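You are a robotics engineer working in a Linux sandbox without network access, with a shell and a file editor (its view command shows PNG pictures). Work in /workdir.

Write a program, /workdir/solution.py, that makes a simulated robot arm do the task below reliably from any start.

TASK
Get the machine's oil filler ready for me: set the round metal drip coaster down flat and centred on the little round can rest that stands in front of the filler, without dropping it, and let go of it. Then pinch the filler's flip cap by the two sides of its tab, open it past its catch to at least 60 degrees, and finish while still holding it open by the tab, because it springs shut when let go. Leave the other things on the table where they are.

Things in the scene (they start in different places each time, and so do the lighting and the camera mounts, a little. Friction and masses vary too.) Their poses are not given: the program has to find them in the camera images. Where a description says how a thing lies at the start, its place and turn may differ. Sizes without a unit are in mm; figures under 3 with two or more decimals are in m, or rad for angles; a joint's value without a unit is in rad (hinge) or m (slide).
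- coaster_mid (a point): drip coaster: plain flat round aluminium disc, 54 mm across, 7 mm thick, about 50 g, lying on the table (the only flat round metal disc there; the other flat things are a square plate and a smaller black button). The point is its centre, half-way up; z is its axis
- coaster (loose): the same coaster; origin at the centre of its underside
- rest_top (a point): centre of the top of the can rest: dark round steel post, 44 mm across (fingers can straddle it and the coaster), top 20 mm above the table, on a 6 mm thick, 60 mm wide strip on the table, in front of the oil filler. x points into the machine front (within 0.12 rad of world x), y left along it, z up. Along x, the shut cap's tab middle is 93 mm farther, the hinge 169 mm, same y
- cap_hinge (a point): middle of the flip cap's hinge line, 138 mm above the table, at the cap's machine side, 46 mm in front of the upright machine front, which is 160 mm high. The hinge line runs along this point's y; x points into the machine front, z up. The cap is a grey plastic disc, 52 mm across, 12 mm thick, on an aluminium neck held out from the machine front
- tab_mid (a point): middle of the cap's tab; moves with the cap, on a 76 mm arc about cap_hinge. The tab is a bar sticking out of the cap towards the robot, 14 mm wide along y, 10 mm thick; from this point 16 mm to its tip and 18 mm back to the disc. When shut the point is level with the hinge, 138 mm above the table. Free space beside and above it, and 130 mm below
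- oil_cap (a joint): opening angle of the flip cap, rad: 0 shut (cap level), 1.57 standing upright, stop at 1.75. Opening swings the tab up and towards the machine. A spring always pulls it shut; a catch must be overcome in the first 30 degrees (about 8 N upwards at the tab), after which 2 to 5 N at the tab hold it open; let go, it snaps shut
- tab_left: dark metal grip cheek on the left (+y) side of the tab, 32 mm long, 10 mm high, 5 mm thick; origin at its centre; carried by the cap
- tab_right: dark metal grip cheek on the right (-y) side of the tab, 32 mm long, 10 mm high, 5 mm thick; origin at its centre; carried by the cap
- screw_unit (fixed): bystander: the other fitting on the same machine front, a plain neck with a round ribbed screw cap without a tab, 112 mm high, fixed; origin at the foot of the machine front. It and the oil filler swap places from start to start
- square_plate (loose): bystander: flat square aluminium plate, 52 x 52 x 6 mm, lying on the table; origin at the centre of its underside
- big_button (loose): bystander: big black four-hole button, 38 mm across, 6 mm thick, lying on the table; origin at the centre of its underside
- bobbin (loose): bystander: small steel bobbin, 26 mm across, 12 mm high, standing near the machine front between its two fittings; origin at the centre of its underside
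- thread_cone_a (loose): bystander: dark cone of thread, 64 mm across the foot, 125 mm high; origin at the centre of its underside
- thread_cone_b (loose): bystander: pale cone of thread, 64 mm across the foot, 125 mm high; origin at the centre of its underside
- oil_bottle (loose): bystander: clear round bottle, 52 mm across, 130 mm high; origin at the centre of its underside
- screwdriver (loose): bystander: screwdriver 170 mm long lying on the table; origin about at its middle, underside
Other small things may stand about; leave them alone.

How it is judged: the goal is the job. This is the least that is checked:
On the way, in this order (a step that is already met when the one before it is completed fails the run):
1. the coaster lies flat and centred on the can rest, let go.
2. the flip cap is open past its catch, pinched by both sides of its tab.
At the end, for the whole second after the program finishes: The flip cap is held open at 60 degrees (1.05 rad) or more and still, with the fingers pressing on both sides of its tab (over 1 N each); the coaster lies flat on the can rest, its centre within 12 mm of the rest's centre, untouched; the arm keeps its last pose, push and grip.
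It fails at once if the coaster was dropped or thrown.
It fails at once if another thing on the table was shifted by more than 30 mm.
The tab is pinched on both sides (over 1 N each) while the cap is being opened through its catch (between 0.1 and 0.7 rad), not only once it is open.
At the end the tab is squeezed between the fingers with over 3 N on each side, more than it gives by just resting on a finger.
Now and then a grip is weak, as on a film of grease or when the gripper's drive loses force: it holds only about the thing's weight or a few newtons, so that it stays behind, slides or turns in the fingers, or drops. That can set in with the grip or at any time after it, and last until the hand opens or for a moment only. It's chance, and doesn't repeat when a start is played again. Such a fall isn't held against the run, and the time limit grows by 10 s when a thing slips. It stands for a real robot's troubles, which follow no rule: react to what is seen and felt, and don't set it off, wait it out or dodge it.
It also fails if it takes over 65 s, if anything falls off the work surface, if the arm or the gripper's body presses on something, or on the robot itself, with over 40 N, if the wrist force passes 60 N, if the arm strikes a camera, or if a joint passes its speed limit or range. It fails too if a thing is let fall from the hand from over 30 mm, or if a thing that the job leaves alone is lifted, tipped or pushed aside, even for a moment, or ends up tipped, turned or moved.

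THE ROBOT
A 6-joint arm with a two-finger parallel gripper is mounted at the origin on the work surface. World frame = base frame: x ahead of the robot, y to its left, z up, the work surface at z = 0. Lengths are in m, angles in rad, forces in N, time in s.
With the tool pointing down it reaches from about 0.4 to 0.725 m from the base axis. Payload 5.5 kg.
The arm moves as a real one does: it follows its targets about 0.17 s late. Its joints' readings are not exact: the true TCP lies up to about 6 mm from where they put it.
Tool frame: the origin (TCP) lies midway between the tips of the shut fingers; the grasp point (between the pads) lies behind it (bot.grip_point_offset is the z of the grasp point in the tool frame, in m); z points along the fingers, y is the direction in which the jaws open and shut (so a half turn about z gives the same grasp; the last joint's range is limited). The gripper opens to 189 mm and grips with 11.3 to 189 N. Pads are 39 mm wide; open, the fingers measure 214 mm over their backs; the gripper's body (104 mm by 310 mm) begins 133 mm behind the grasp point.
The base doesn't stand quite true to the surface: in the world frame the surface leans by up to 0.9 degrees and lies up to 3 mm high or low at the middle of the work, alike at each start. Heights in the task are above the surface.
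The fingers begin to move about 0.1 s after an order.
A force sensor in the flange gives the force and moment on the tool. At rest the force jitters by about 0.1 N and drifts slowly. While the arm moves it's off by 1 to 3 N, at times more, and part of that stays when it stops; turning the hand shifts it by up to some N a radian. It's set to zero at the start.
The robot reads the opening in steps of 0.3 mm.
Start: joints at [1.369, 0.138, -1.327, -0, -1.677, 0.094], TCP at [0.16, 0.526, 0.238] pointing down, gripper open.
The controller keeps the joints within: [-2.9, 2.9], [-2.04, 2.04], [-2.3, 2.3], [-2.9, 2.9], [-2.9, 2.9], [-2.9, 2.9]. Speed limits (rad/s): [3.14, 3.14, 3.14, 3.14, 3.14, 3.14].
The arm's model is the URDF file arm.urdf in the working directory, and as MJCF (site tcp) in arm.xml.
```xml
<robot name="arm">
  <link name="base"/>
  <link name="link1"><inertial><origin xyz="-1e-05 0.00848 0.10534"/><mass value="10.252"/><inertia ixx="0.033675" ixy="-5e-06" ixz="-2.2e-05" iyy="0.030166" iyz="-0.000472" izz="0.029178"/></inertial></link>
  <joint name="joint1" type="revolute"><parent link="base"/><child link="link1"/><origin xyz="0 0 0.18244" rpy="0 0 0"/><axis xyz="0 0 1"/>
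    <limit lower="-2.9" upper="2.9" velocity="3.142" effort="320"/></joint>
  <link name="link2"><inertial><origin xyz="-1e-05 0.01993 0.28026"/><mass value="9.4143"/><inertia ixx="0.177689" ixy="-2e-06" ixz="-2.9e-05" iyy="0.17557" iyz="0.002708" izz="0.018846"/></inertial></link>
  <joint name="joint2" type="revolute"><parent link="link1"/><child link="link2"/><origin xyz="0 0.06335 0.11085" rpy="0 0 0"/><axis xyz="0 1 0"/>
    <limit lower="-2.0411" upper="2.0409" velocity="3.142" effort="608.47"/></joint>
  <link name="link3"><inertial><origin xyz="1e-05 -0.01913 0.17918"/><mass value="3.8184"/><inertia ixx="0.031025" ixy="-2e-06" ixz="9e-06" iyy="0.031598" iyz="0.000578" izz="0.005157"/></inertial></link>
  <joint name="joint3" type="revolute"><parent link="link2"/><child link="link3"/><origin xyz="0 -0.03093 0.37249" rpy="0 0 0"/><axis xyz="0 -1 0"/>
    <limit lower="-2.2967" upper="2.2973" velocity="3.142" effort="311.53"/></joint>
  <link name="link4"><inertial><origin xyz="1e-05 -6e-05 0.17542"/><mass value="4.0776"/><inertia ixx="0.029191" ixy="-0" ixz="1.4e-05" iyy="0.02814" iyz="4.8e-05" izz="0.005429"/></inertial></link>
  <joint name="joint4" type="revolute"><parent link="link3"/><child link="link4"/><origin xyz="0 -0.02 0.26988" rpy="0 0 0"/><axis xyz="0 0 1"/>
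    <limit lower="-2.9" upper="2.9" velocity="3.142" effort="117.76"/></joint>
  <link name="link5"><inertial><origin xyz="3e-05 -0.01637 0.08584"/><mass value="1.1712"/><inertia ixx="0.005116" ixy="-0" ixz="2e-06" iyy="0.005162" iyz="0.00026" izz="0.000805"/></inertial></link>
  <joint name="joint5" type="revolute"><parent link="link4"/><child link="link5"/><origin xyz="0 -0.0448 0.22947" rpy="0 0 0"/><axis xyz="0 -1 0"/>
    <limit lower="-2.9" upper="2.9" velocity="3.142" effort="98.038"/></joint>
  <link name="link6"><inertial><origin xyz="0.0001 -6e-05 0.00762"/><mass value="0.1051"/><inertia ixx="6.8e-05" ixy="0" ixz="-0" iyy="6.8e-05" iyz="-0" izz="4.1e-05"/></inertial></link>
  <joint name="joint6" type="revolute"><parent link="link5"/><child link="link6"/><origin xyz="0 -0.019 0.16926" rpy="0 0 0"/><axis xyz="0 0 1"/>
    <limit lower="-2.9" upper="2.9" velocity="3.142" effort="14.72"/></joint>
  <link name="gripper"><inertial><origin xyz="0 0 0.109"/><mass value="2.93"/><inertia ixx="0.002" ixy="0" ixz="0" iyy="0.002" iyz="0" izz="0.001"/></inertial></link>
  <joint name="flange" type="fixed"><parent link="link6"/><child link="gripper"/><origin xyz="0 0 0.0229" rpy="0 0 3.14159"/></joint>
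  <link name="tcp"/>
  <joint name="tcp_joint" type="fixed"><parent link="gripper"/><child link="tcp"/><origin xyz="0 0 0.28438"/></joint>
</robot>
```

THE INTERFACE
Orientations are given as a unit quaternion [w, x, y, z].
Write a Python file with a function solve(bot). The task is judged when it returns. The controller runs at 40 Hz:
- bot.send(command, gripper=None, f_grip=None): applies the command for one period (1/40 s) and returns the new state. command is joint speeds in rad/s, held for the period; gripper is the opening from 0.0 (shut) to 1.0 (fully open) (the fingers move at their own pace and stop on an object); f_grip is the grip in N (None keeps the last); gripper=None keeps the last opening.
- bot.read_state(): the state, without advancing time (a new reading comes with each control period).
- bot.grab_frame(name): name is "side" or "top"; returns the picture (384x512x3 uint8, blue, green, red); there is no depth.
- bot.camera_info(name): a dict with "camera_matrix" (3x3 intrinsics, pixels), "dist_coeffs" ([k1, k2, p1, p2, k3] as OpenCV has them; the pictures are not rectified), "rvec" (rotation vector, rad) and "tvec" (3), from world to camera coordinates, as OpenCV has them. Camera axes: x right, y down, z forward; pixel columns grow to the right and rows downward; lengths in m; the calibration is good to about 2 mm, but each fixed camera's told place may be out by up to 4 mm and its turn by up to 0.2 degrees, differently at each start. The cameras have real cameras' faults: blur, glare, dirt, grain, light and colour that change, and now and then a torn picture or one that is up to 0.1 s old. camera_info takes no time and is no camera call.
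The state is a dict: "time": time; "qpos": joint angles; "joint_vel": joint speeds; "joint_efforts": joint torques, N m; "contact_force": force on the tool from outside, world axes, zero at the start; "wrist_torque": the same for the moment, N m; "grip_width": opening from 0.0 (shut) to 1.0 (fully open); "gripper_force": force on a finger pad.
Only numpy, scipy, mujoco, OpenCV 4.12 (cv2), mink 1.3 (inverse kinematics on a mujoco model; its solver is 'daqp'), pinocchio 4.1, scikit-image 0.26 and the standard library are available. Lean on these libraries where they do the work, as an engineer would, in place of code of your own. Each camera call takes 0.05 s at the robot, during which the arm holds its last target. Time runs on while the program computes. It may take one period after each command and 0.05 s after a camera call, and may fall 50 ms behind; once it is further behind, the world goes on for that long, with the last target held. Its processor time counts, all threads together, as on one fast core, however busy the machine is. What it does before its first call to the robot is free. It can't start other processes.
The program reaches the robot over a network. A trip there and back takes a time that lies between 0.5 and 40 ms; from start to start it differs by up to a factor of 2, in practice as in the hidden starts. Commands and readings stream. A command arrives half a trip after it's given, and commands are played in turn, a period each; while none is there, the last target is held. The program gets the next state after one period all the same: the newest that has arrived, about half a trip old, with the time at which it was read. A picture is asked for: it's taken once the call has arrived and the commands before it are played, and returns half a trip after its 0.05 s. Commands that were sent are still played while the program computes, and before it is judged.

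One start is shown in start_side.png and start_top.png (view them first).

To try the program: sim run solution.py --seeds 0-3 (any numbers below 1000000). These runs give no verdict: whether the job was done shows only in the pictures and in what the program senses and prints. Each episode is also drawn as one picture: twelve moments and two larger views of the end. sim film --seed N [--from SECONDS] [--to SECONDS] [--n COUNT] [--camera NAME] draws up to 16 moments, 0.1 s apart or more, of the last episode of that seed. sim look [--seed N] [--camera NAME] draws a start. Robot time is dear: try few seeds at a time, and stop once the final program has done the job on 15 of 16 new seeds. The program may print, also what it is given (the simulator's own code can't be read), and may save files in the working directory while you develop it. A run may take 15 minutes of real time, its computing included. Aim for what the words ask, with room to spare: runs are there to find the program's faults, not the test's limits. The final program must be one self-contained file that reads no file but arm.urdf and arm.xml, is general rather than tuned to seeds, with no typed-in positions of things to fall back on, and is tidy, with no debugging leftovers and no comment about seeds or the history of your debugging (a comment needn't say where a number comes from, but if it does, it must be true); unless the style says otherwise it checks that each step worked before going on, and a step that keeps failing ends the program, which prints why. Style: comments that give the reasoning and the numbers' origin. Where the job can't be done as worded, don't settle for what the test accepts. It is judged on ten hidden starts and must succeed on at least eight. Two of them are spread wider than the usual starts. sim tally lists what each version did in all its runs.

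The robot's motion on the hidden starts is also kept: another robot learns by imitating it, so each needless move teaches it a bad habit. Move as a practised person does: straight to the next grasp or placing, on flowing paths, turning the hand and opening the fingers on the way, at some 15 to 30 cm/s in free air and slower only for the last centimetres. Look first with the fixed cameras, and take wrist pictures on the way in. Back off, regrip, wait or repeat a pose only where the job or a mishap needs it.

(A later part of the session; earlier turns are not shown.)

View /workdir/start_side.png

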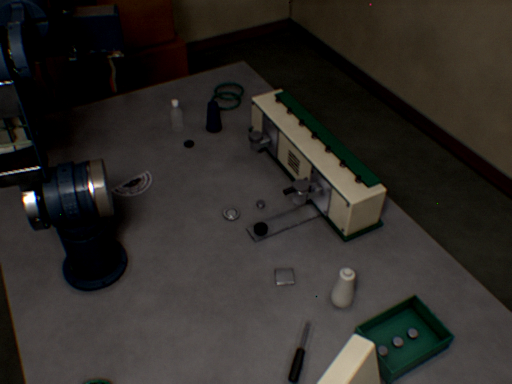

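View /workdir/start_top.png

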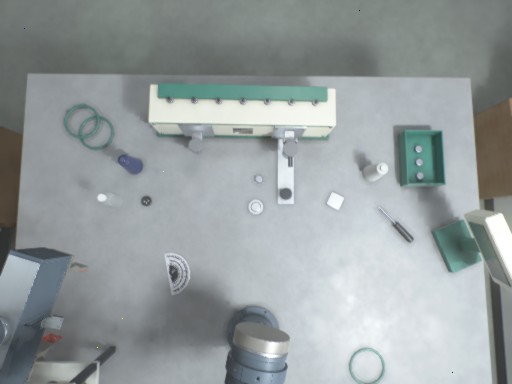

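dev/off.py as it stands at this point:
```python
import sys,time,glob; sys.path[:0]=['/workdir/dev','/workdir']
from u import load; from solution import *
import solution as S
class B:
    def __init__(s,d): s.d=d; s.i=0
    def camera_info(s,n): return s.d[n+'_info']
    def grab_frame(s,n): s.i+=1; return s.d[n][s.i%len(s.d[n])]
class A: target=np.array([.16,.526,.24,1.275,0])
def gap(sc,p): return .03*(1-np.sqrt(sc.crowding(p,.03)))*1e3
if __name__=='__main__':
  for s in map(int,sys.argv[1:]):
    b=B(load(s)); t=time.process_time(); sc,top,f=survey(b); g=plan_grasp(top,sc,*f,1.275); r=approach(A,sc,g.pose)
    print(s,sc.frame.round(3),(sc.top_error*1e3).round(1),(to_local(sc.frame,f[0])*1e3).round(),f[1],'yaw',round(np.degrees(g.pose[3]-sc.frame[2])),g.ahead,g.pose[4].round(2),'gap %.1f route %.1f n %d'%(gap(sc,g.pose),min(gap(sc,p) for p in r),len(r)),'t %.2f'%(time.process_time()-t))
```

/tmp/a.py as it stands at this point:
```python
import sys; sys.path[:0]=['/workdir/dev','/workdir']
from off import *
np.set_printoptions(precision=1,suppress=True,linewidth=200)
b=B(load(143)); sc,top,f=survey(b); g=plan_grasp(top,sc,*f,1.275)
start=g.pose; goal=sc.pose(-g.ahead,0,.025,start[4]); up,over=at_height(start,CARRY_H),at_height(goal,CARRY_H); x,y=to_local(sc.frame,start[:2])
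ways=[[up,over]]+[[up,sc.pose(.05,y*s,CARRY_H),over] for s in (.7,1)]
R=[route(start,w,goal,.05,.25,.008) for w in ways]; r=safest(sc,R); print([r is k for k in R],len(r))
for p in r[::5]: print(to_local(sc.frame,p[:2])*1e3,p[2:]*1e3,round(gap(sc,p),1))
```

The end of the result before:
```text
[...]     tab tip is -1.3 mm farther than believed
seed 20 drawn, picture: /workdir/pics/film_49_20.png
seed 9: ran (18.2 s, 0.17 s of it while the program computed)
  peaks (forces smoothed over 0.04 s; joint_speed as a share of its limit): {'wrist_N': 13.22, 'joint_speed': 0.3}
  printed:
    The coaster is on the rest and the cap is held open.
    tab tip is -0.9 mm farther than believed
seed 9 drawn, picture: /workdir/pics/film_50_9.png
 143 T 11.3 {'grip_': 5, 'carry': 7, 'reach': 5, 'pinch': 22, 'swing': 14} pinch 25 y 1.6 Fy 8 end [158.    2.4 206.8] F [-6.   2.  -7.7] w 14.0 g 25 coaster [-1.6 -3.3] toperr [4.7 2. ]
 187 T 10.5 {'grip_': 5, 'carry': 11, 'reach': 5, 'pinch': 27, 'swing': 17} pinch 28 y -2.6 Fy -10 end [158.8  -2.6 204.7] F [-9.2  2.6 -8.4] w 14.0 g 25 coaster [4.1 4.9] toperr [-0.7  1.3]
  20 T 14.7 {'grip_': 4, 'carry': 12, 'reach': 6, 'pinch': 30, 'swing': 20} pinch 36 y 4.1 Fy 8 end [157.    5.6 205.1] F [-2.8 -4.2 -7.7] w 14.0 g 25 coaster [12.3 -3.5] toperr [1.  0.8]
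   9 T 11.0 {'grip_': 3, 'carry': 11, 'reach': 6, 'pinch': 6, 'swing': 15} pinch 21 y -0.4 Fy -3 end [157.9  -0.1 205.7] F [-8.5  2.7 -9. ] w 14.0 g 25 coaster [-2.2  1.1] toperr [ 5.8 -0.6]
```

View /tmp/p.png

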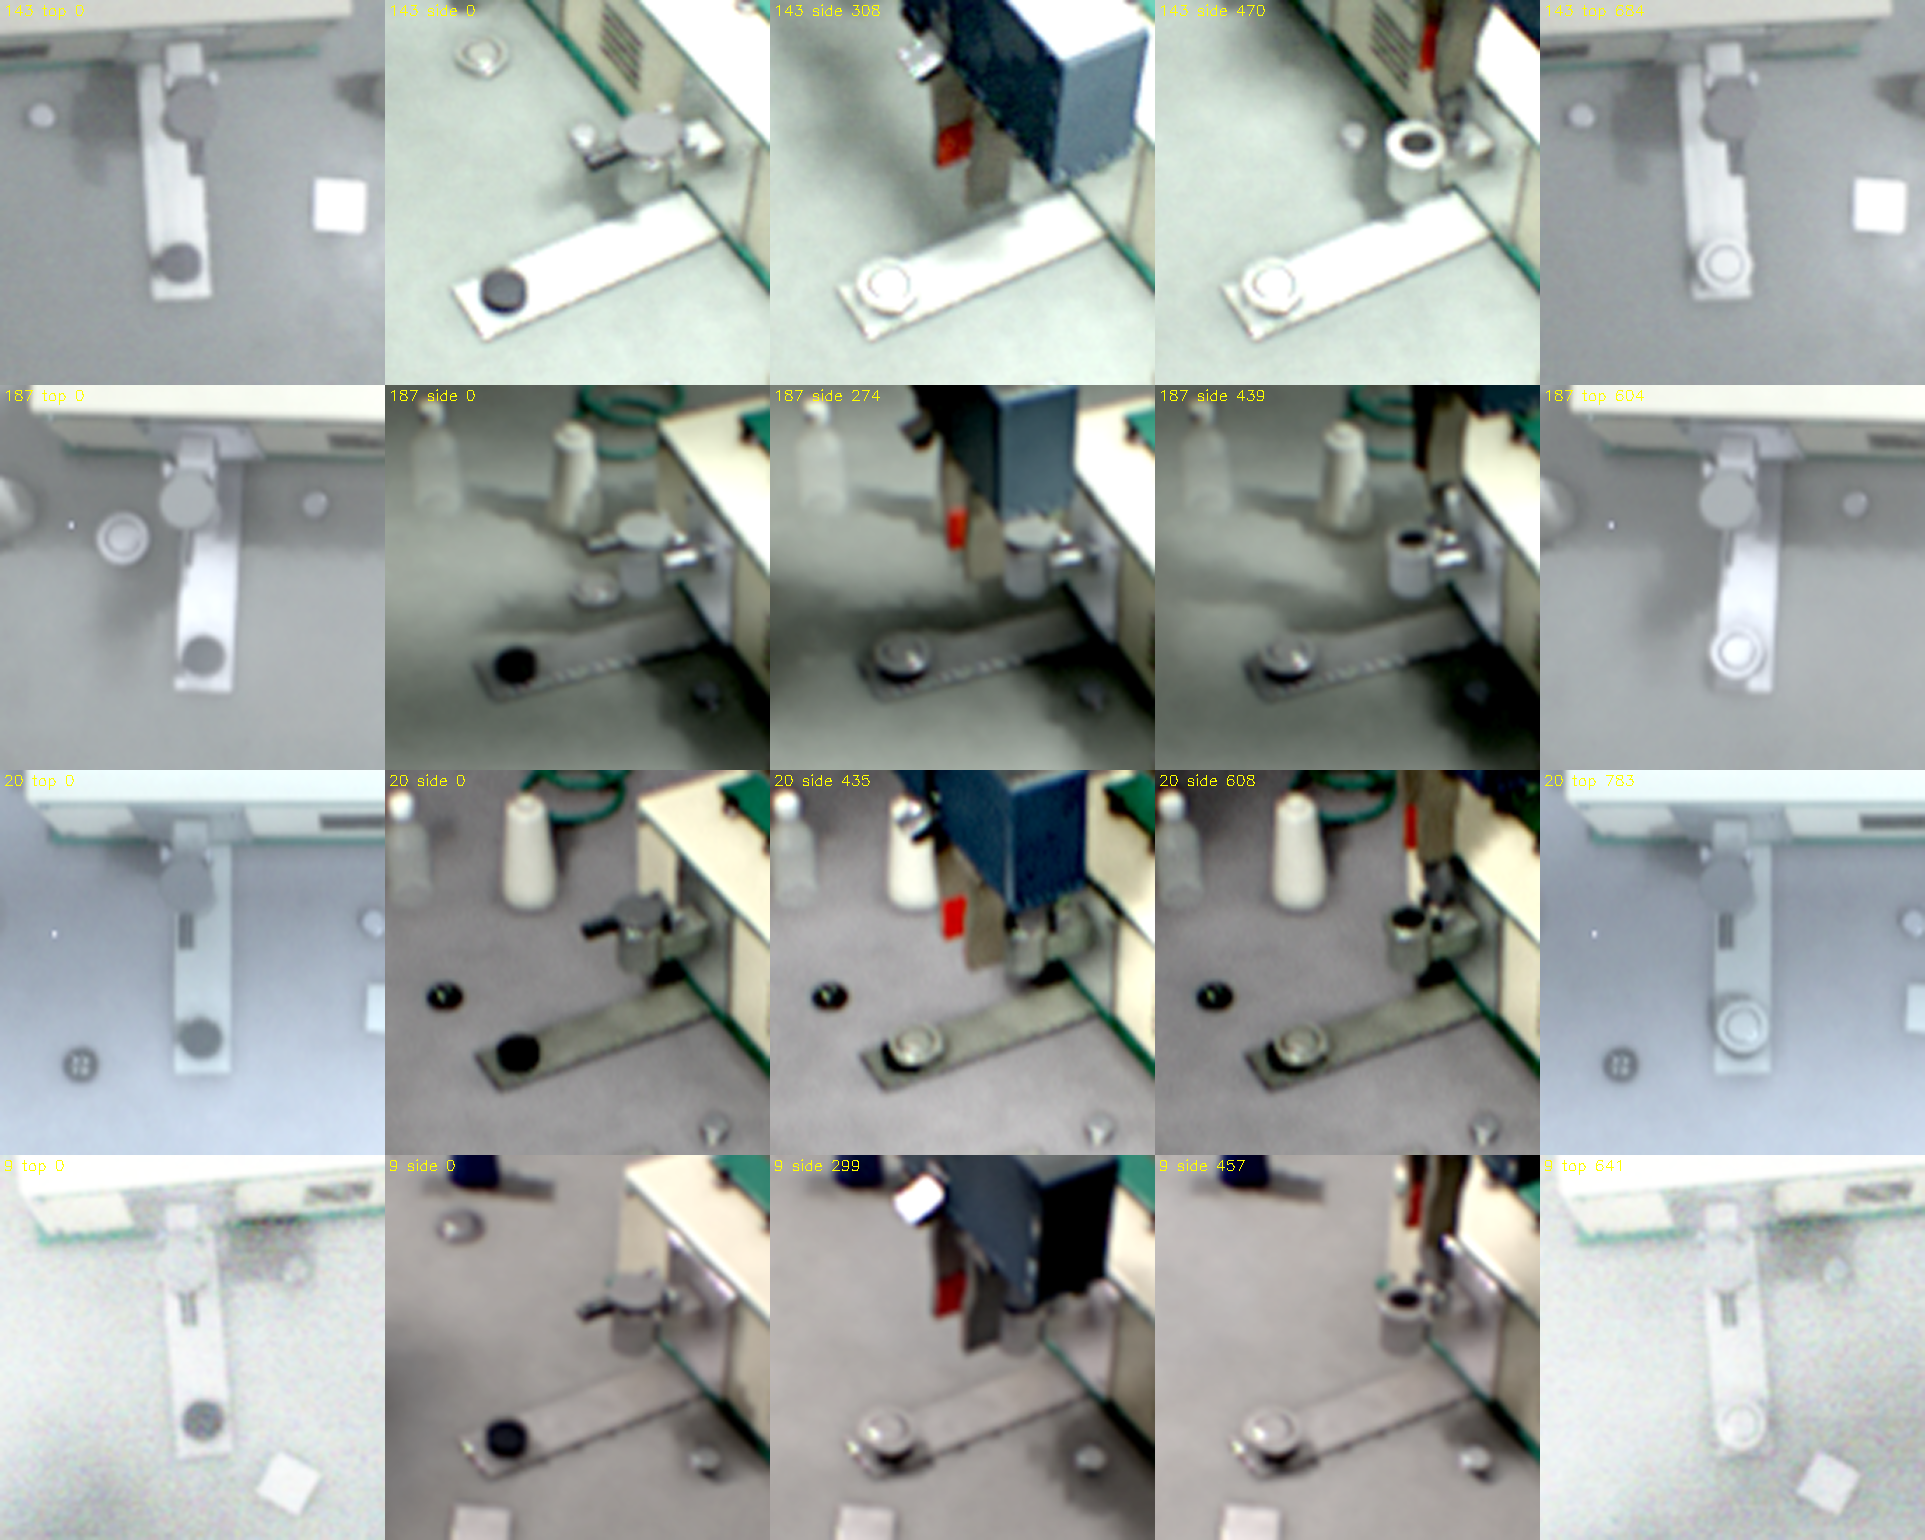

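```bash
cd /workdir; cat > /tmp/a.py <<'E'
import sys; sys.path[:0]=['/workdir/dev','/workdir']
from off import *
import glob
S=list(range(24))+[197,143,187,188,166,163,118,133,115,209]
k=np.arange(.15,-.15,-.0006); G=np.stack(np.meshgrid(k,k,indexing='ij'),-1)
A=[[],[]]
for s in S:
    b=B(load(s))
    for j,c in enumerate(['top','side']):
        i=View(b,c).read(G,.005); A[j].append((i-i.mean())/i.std())
o=np.vstack([np.hstack([np.clip(128+x*55,0,255) for x in [np.mean(a,0),a[4],a[11],a[8]]]) for a in A]).astype('u1')
for x in range(250,2000,500): o[::4,x]=255
for y in (250,750): o[y,::4]=255
cv2.imwrite('/tmp/o.png',o)
E
python /tmp/a.py
```

View /tmp/o.png

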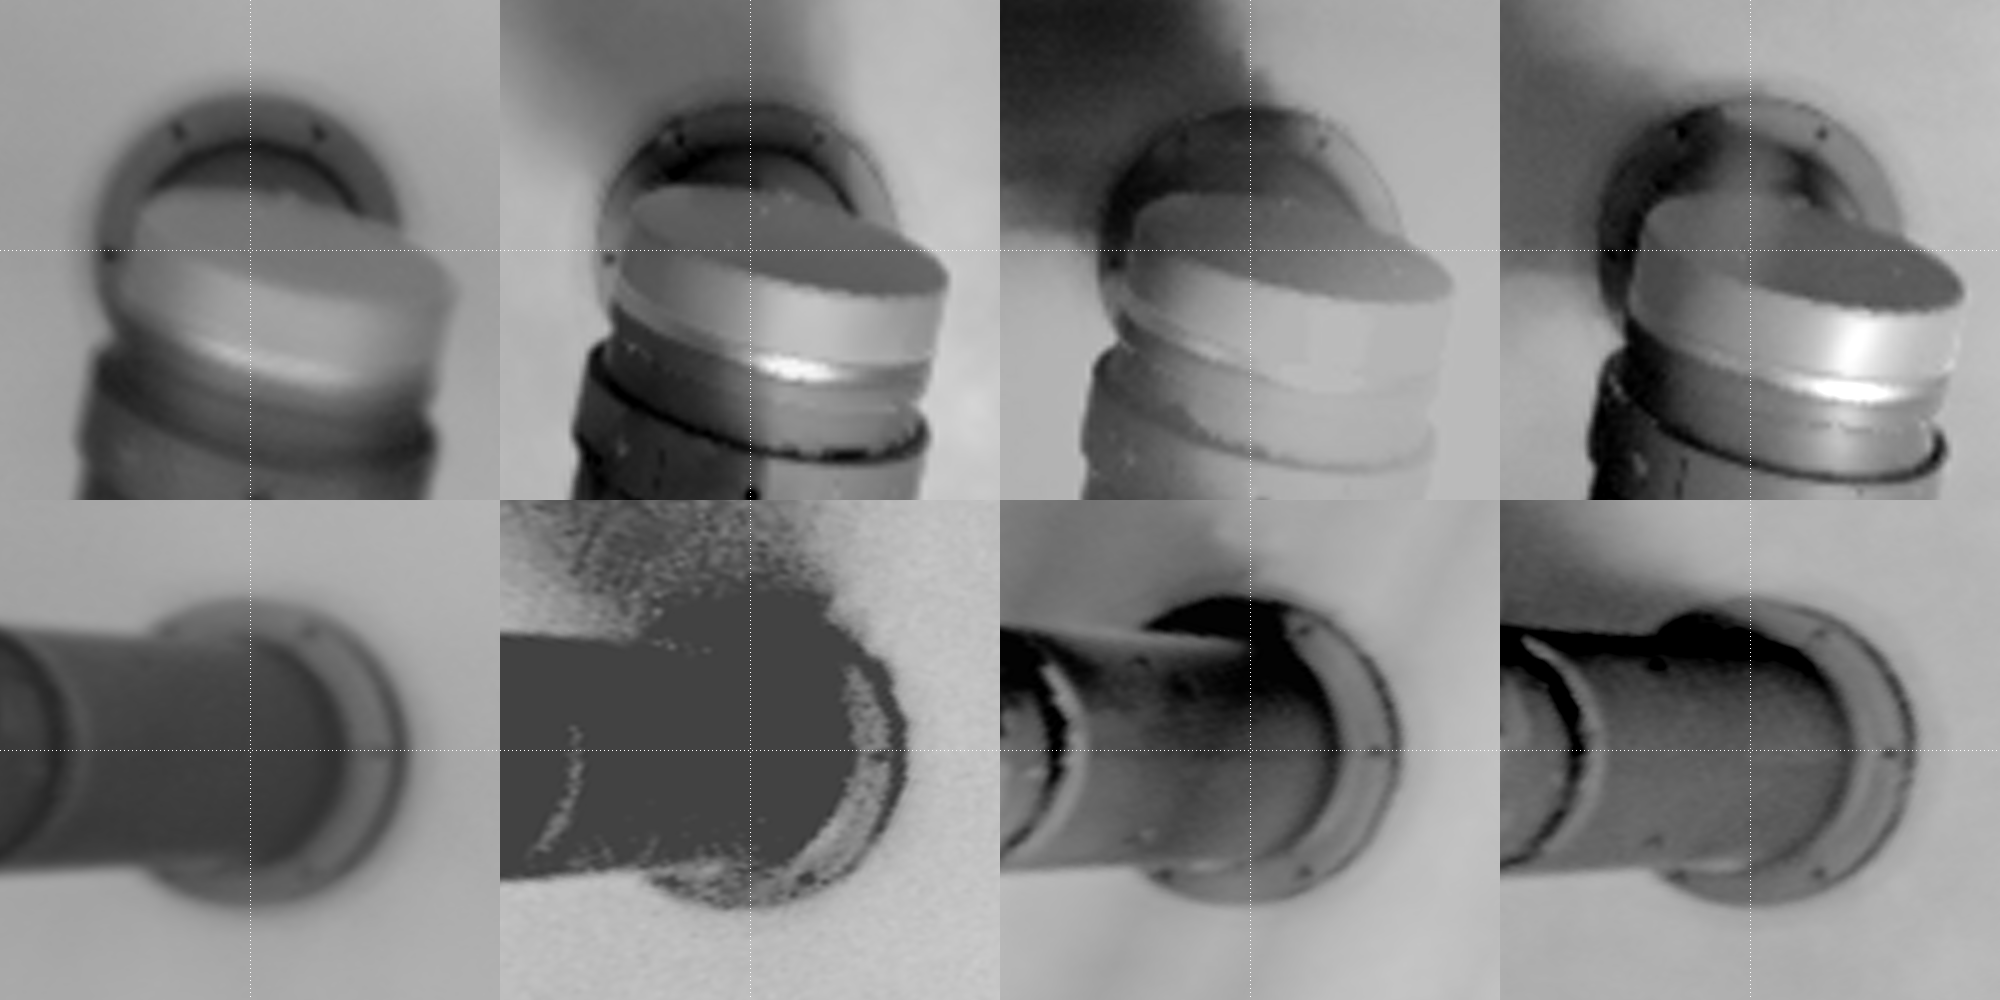

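```bash
cd /workdir; cat > /tmp/a.py <<'E'
import sys; sys.path[:0]=['/workdir/dev','/workdir']
from off import *
np.set_printoptions(precision=1,suppress=True,linewidth=200)
S=list(range(24))+[197,143,187,188,166,163,118,133,115,209]
def arc(r,a0,a1,h):
    a=np.radians(np.linspace(a0,a1,72)); n=np.c_[np.cos(a),np.sin(a)]; return r*n,n,np.full(72,h)
V={s:(lambda b:(View(b,'top'),View(b,'side')))(B(load(s))) for s in S}; SC={s:Scene(*V[s]) for s in S}
k=np.arange(-.012,.0121,.002)
for j,(a0,a1) in enumerate([(-70,105),(-195,15)]):
  for h in [0.003,.008,.013]:
    print(j,h,[ (r,round(np.mean([-refine(lambda p:V[s][j].contrast(np.r_[p,0],[arc(r,a0,a1,h)])[0],np.zeros(2),.002)[0]*0+V[s][j].contrast(np.r_[refine(lambda p:V[s][j].contrast(np.r_[p,0],[arc(r,a0,a1,h)])[0],np.zeros(2),.002),0],[arc(r,a0,a1,h)])[0] for s in S[:12]]),3)) for r in (.091,.092,.093,.094,.095,.096)])
R=[]
for s in S:
    o=[]
    for v,e in zip(V[s],[arc(.093,-70,105,.008),arc(.093,-195,15,.008)]):
        f=lambda p:v.contrast(np.r_[p,0],[e])[0]; p=refine(f,max((np.array([a,b]) for a in k for b in k),key=f),.001); o+=[*p*1e3,f(p)*10]
    R.append([s,*o,*(SC[s].from_side-SC[s].from_top)[:2]*1e3,SC[s].frame[1]*10])
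R=np.array(R); print(R); print(R.mean(0),R.std(0)); d=R[:,7:9]-(R[:,4:6]-R[:,1:3]); print(d.mean(0),d.std(0))
for a in (0,1):
    A=np.c_[R[:,1+a],R[:,4+a],np.ones(len(R))]; c=np.linalg.lstsq(A,R[:,7+a],rcond=None)[0]; print(np.round(c,2).tolist(),(A@c-R[:,7+a]).std())
np.save('data/base.npy',R)
E
python /tmp/a.py
```

```text
0 0.003 [(0.091, np.float64(0.173)), (0.092, np.float64(0.177)), (0.093, np.float64(0.18)), (0.094, np.float64(0.18)), (0.095, np.float64(0.178)), (0.096, np.float64(0.176))]
0 0.008 [(0.091, np.float64(0.175)), (0.092, np.float64(0.179)), (0.093, np.float64(0.18)), (0.094, np.float64(0.18)), (0.095, np.float64(0.177)), (0.096, np.float64(0.175))]
0 0.013 [(0.091, np.float64(0.169)), (0.092, np.float64(0.18)), (0.093, np.float64(0.181)), (0.094, np.float64(0.18)), (0.095, np.float64(0.176)), (0.096, np.float64(0.174))]
1 0.003 [(0.091, np.float64(0.599)), (0.092, np.float64(0.615)), (0.093, np.float64(0.624)), (0.094, np.float64(0.624)), (0.095, np.float64(0.613)), (0.096, np.float64(0.59))]
1 0.008 [(0.091, np.float64(0.574)), (0.092, np.float64(0.586)), (0.093, np.float64(0.592)), (0.094, np.float64(0.622)), (0.095, np.float64(0.606)), (0.096, np.float64(0.58))]
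1 0.013 [(0.091, np.float64(0.424)), (0.092, np.float64(0.551)), (0.093, np.float64(0.557)), (0.094, np.float64(0.546)), (0.095, np.float64(0.566)), (0.096, np.float64(0.54))]
[[  0.    5.3   1.    1.9  -2.4  -3.4   7.   -8.   -2.4  -1.4]
 [  1.   -1.4   8.3   1.5   0.2  -7.7   6.8   0.2 -12.3  -0.7]
 [  2.    3.4  -5.9   1.3   3.9  -3.    6.3  -1.    6.9  -2.3]
 [  3.    0.2  -2.9   2.1  -5.5 -18.2   3.7  -2.   -0.1  -2.6]
 [  4.   -1.9   0.4   2.3  -1.9  -3.3   6.4  -0.7   0.9  -1.7]
 [  5.    1.6   2.2   1.4  -0.9  -1.1   5.8  -2.4   3.4   2.3]
 [  6.   -0.   -2.6   2.2   3.5  -1.3   7.5   3.9   2.5   2.4]
 [  7.   -0.3  -2.1   1.7  -3.3  -2.1   6.8  -2.3   5.8  -2.1]
 [  8.    1.1  -0.7   2.3  -0.9  -8.7   5.8  -5.9  -7.    2. ]
 [  9.    6.8   2.1   1.6  -4.8  -0.5   6.9 -11.8   1.5   0.6]
 [ 10.    1.3   0.4   2.4  -3.    3.4   5.5  -2.    5.5  -0.8]
 [ 11.   -4.8  -1.3   1.   -0.    0.3   6.9   4.7   5.5   2.6]
 [ 12.    2.    4.1   2.1  -7.3   0.1   7.2  -6.8   1.   -0.1]
 [ 13.    3.1   1.1   1.9 -10.5 -17.7   3.6  -7.7   1.   -0.5]
 [ 14.   -3.1   2.9   1.7  -2.   -5.9   5.6  -2.9  -5.7   1.3]
 [ 15.    0.3   2.3   1.6  -3.9  -2.8   5.3  -3.1  -3.9   0.9]
 [ 16.   -0.9  -2.4   2.   -0.5  -5.8   6.8   2.2   1.6  -1.2]
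 [ 17.   -3.2   3.9   2.2  -0.7  -5.2   6.8   2.   -2.1   1.7]
 [ 18.    1.9   2.7   1.8  -0.3   3.9   4.6  -0.4   7.1   2.4]
 [ 19.    4.7   3.2   1.8   1.   -1.9   6.8  -0.6  -0.8   2.4]
 [ 20.    2.9  -2.2   1.9   1.5  -8.1   8.2  -1.8  -2.4   1.7]
 [ 21.    3.4   5.3   2.1  -4.5  -7.4   6.1  -9.   -7.4   2.8]
 [ 22.    1.6   0.8   0.9  -6.1  -5.6   5.3  -2.8   5.3   2.2]
 [ 23.    0.5  -0.9   1.8  -8.   -6.4   7.   -8.2   0.5  -1.1]
 [197.   -6.3   1.5   1.6   3.4  -0.8   6.2   8.2   2.9  -1.3]
 [143.    1.6   2.8   2.   -4.6  -8.5   5.2  -9.4  -6.5  -1.7]
 [187.    0.5   9.6   1.   -0.6  -3.8   5.8   1.2  -4.    2.3]
 [188.   -2.4  -3.    2.2  -2.1  -1.9   6.5  -1.8   2.5   1.4]
 [166.   -1.3   0.9   1.9  -8.3  -8.    6.2  -3.    0.3   2.4]
 [163.    1.2   1.5   2.   -1.6  -0.1   7.1  -0.3   9.7  -1.6]
 [118.    0.1   0.3   1.7   6.5  -3.2   6.5   8.2  -2.7  -1.4]
 [133.    4.4   2.1   1.7  -1.3 -28.1   3.9  -7.6 -11.4  -2.1]
 [115.    0.8   1.2   1.5  -0.3  -6.9   7.6  -2.1  -4.9  -1.3]
 [209.    0.   -3.7   2.    1.1  -1.5   6.9   4.    7.2  -1.6]]
[55.7  0.7  1.   1.8 -1.9 -5.   6.2 -2.  -0.1  0.2] [70.9  2.8  3.2  0.4  3.6  6.2  1.1  4.7  5.3  1.8]
[0.5 5.9] [2.4 4.6]
[-0.9, 0.79, 0.06] 2.215172827209209
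[-0.85, 0.49, 3.21] 3.3412733971243074
```

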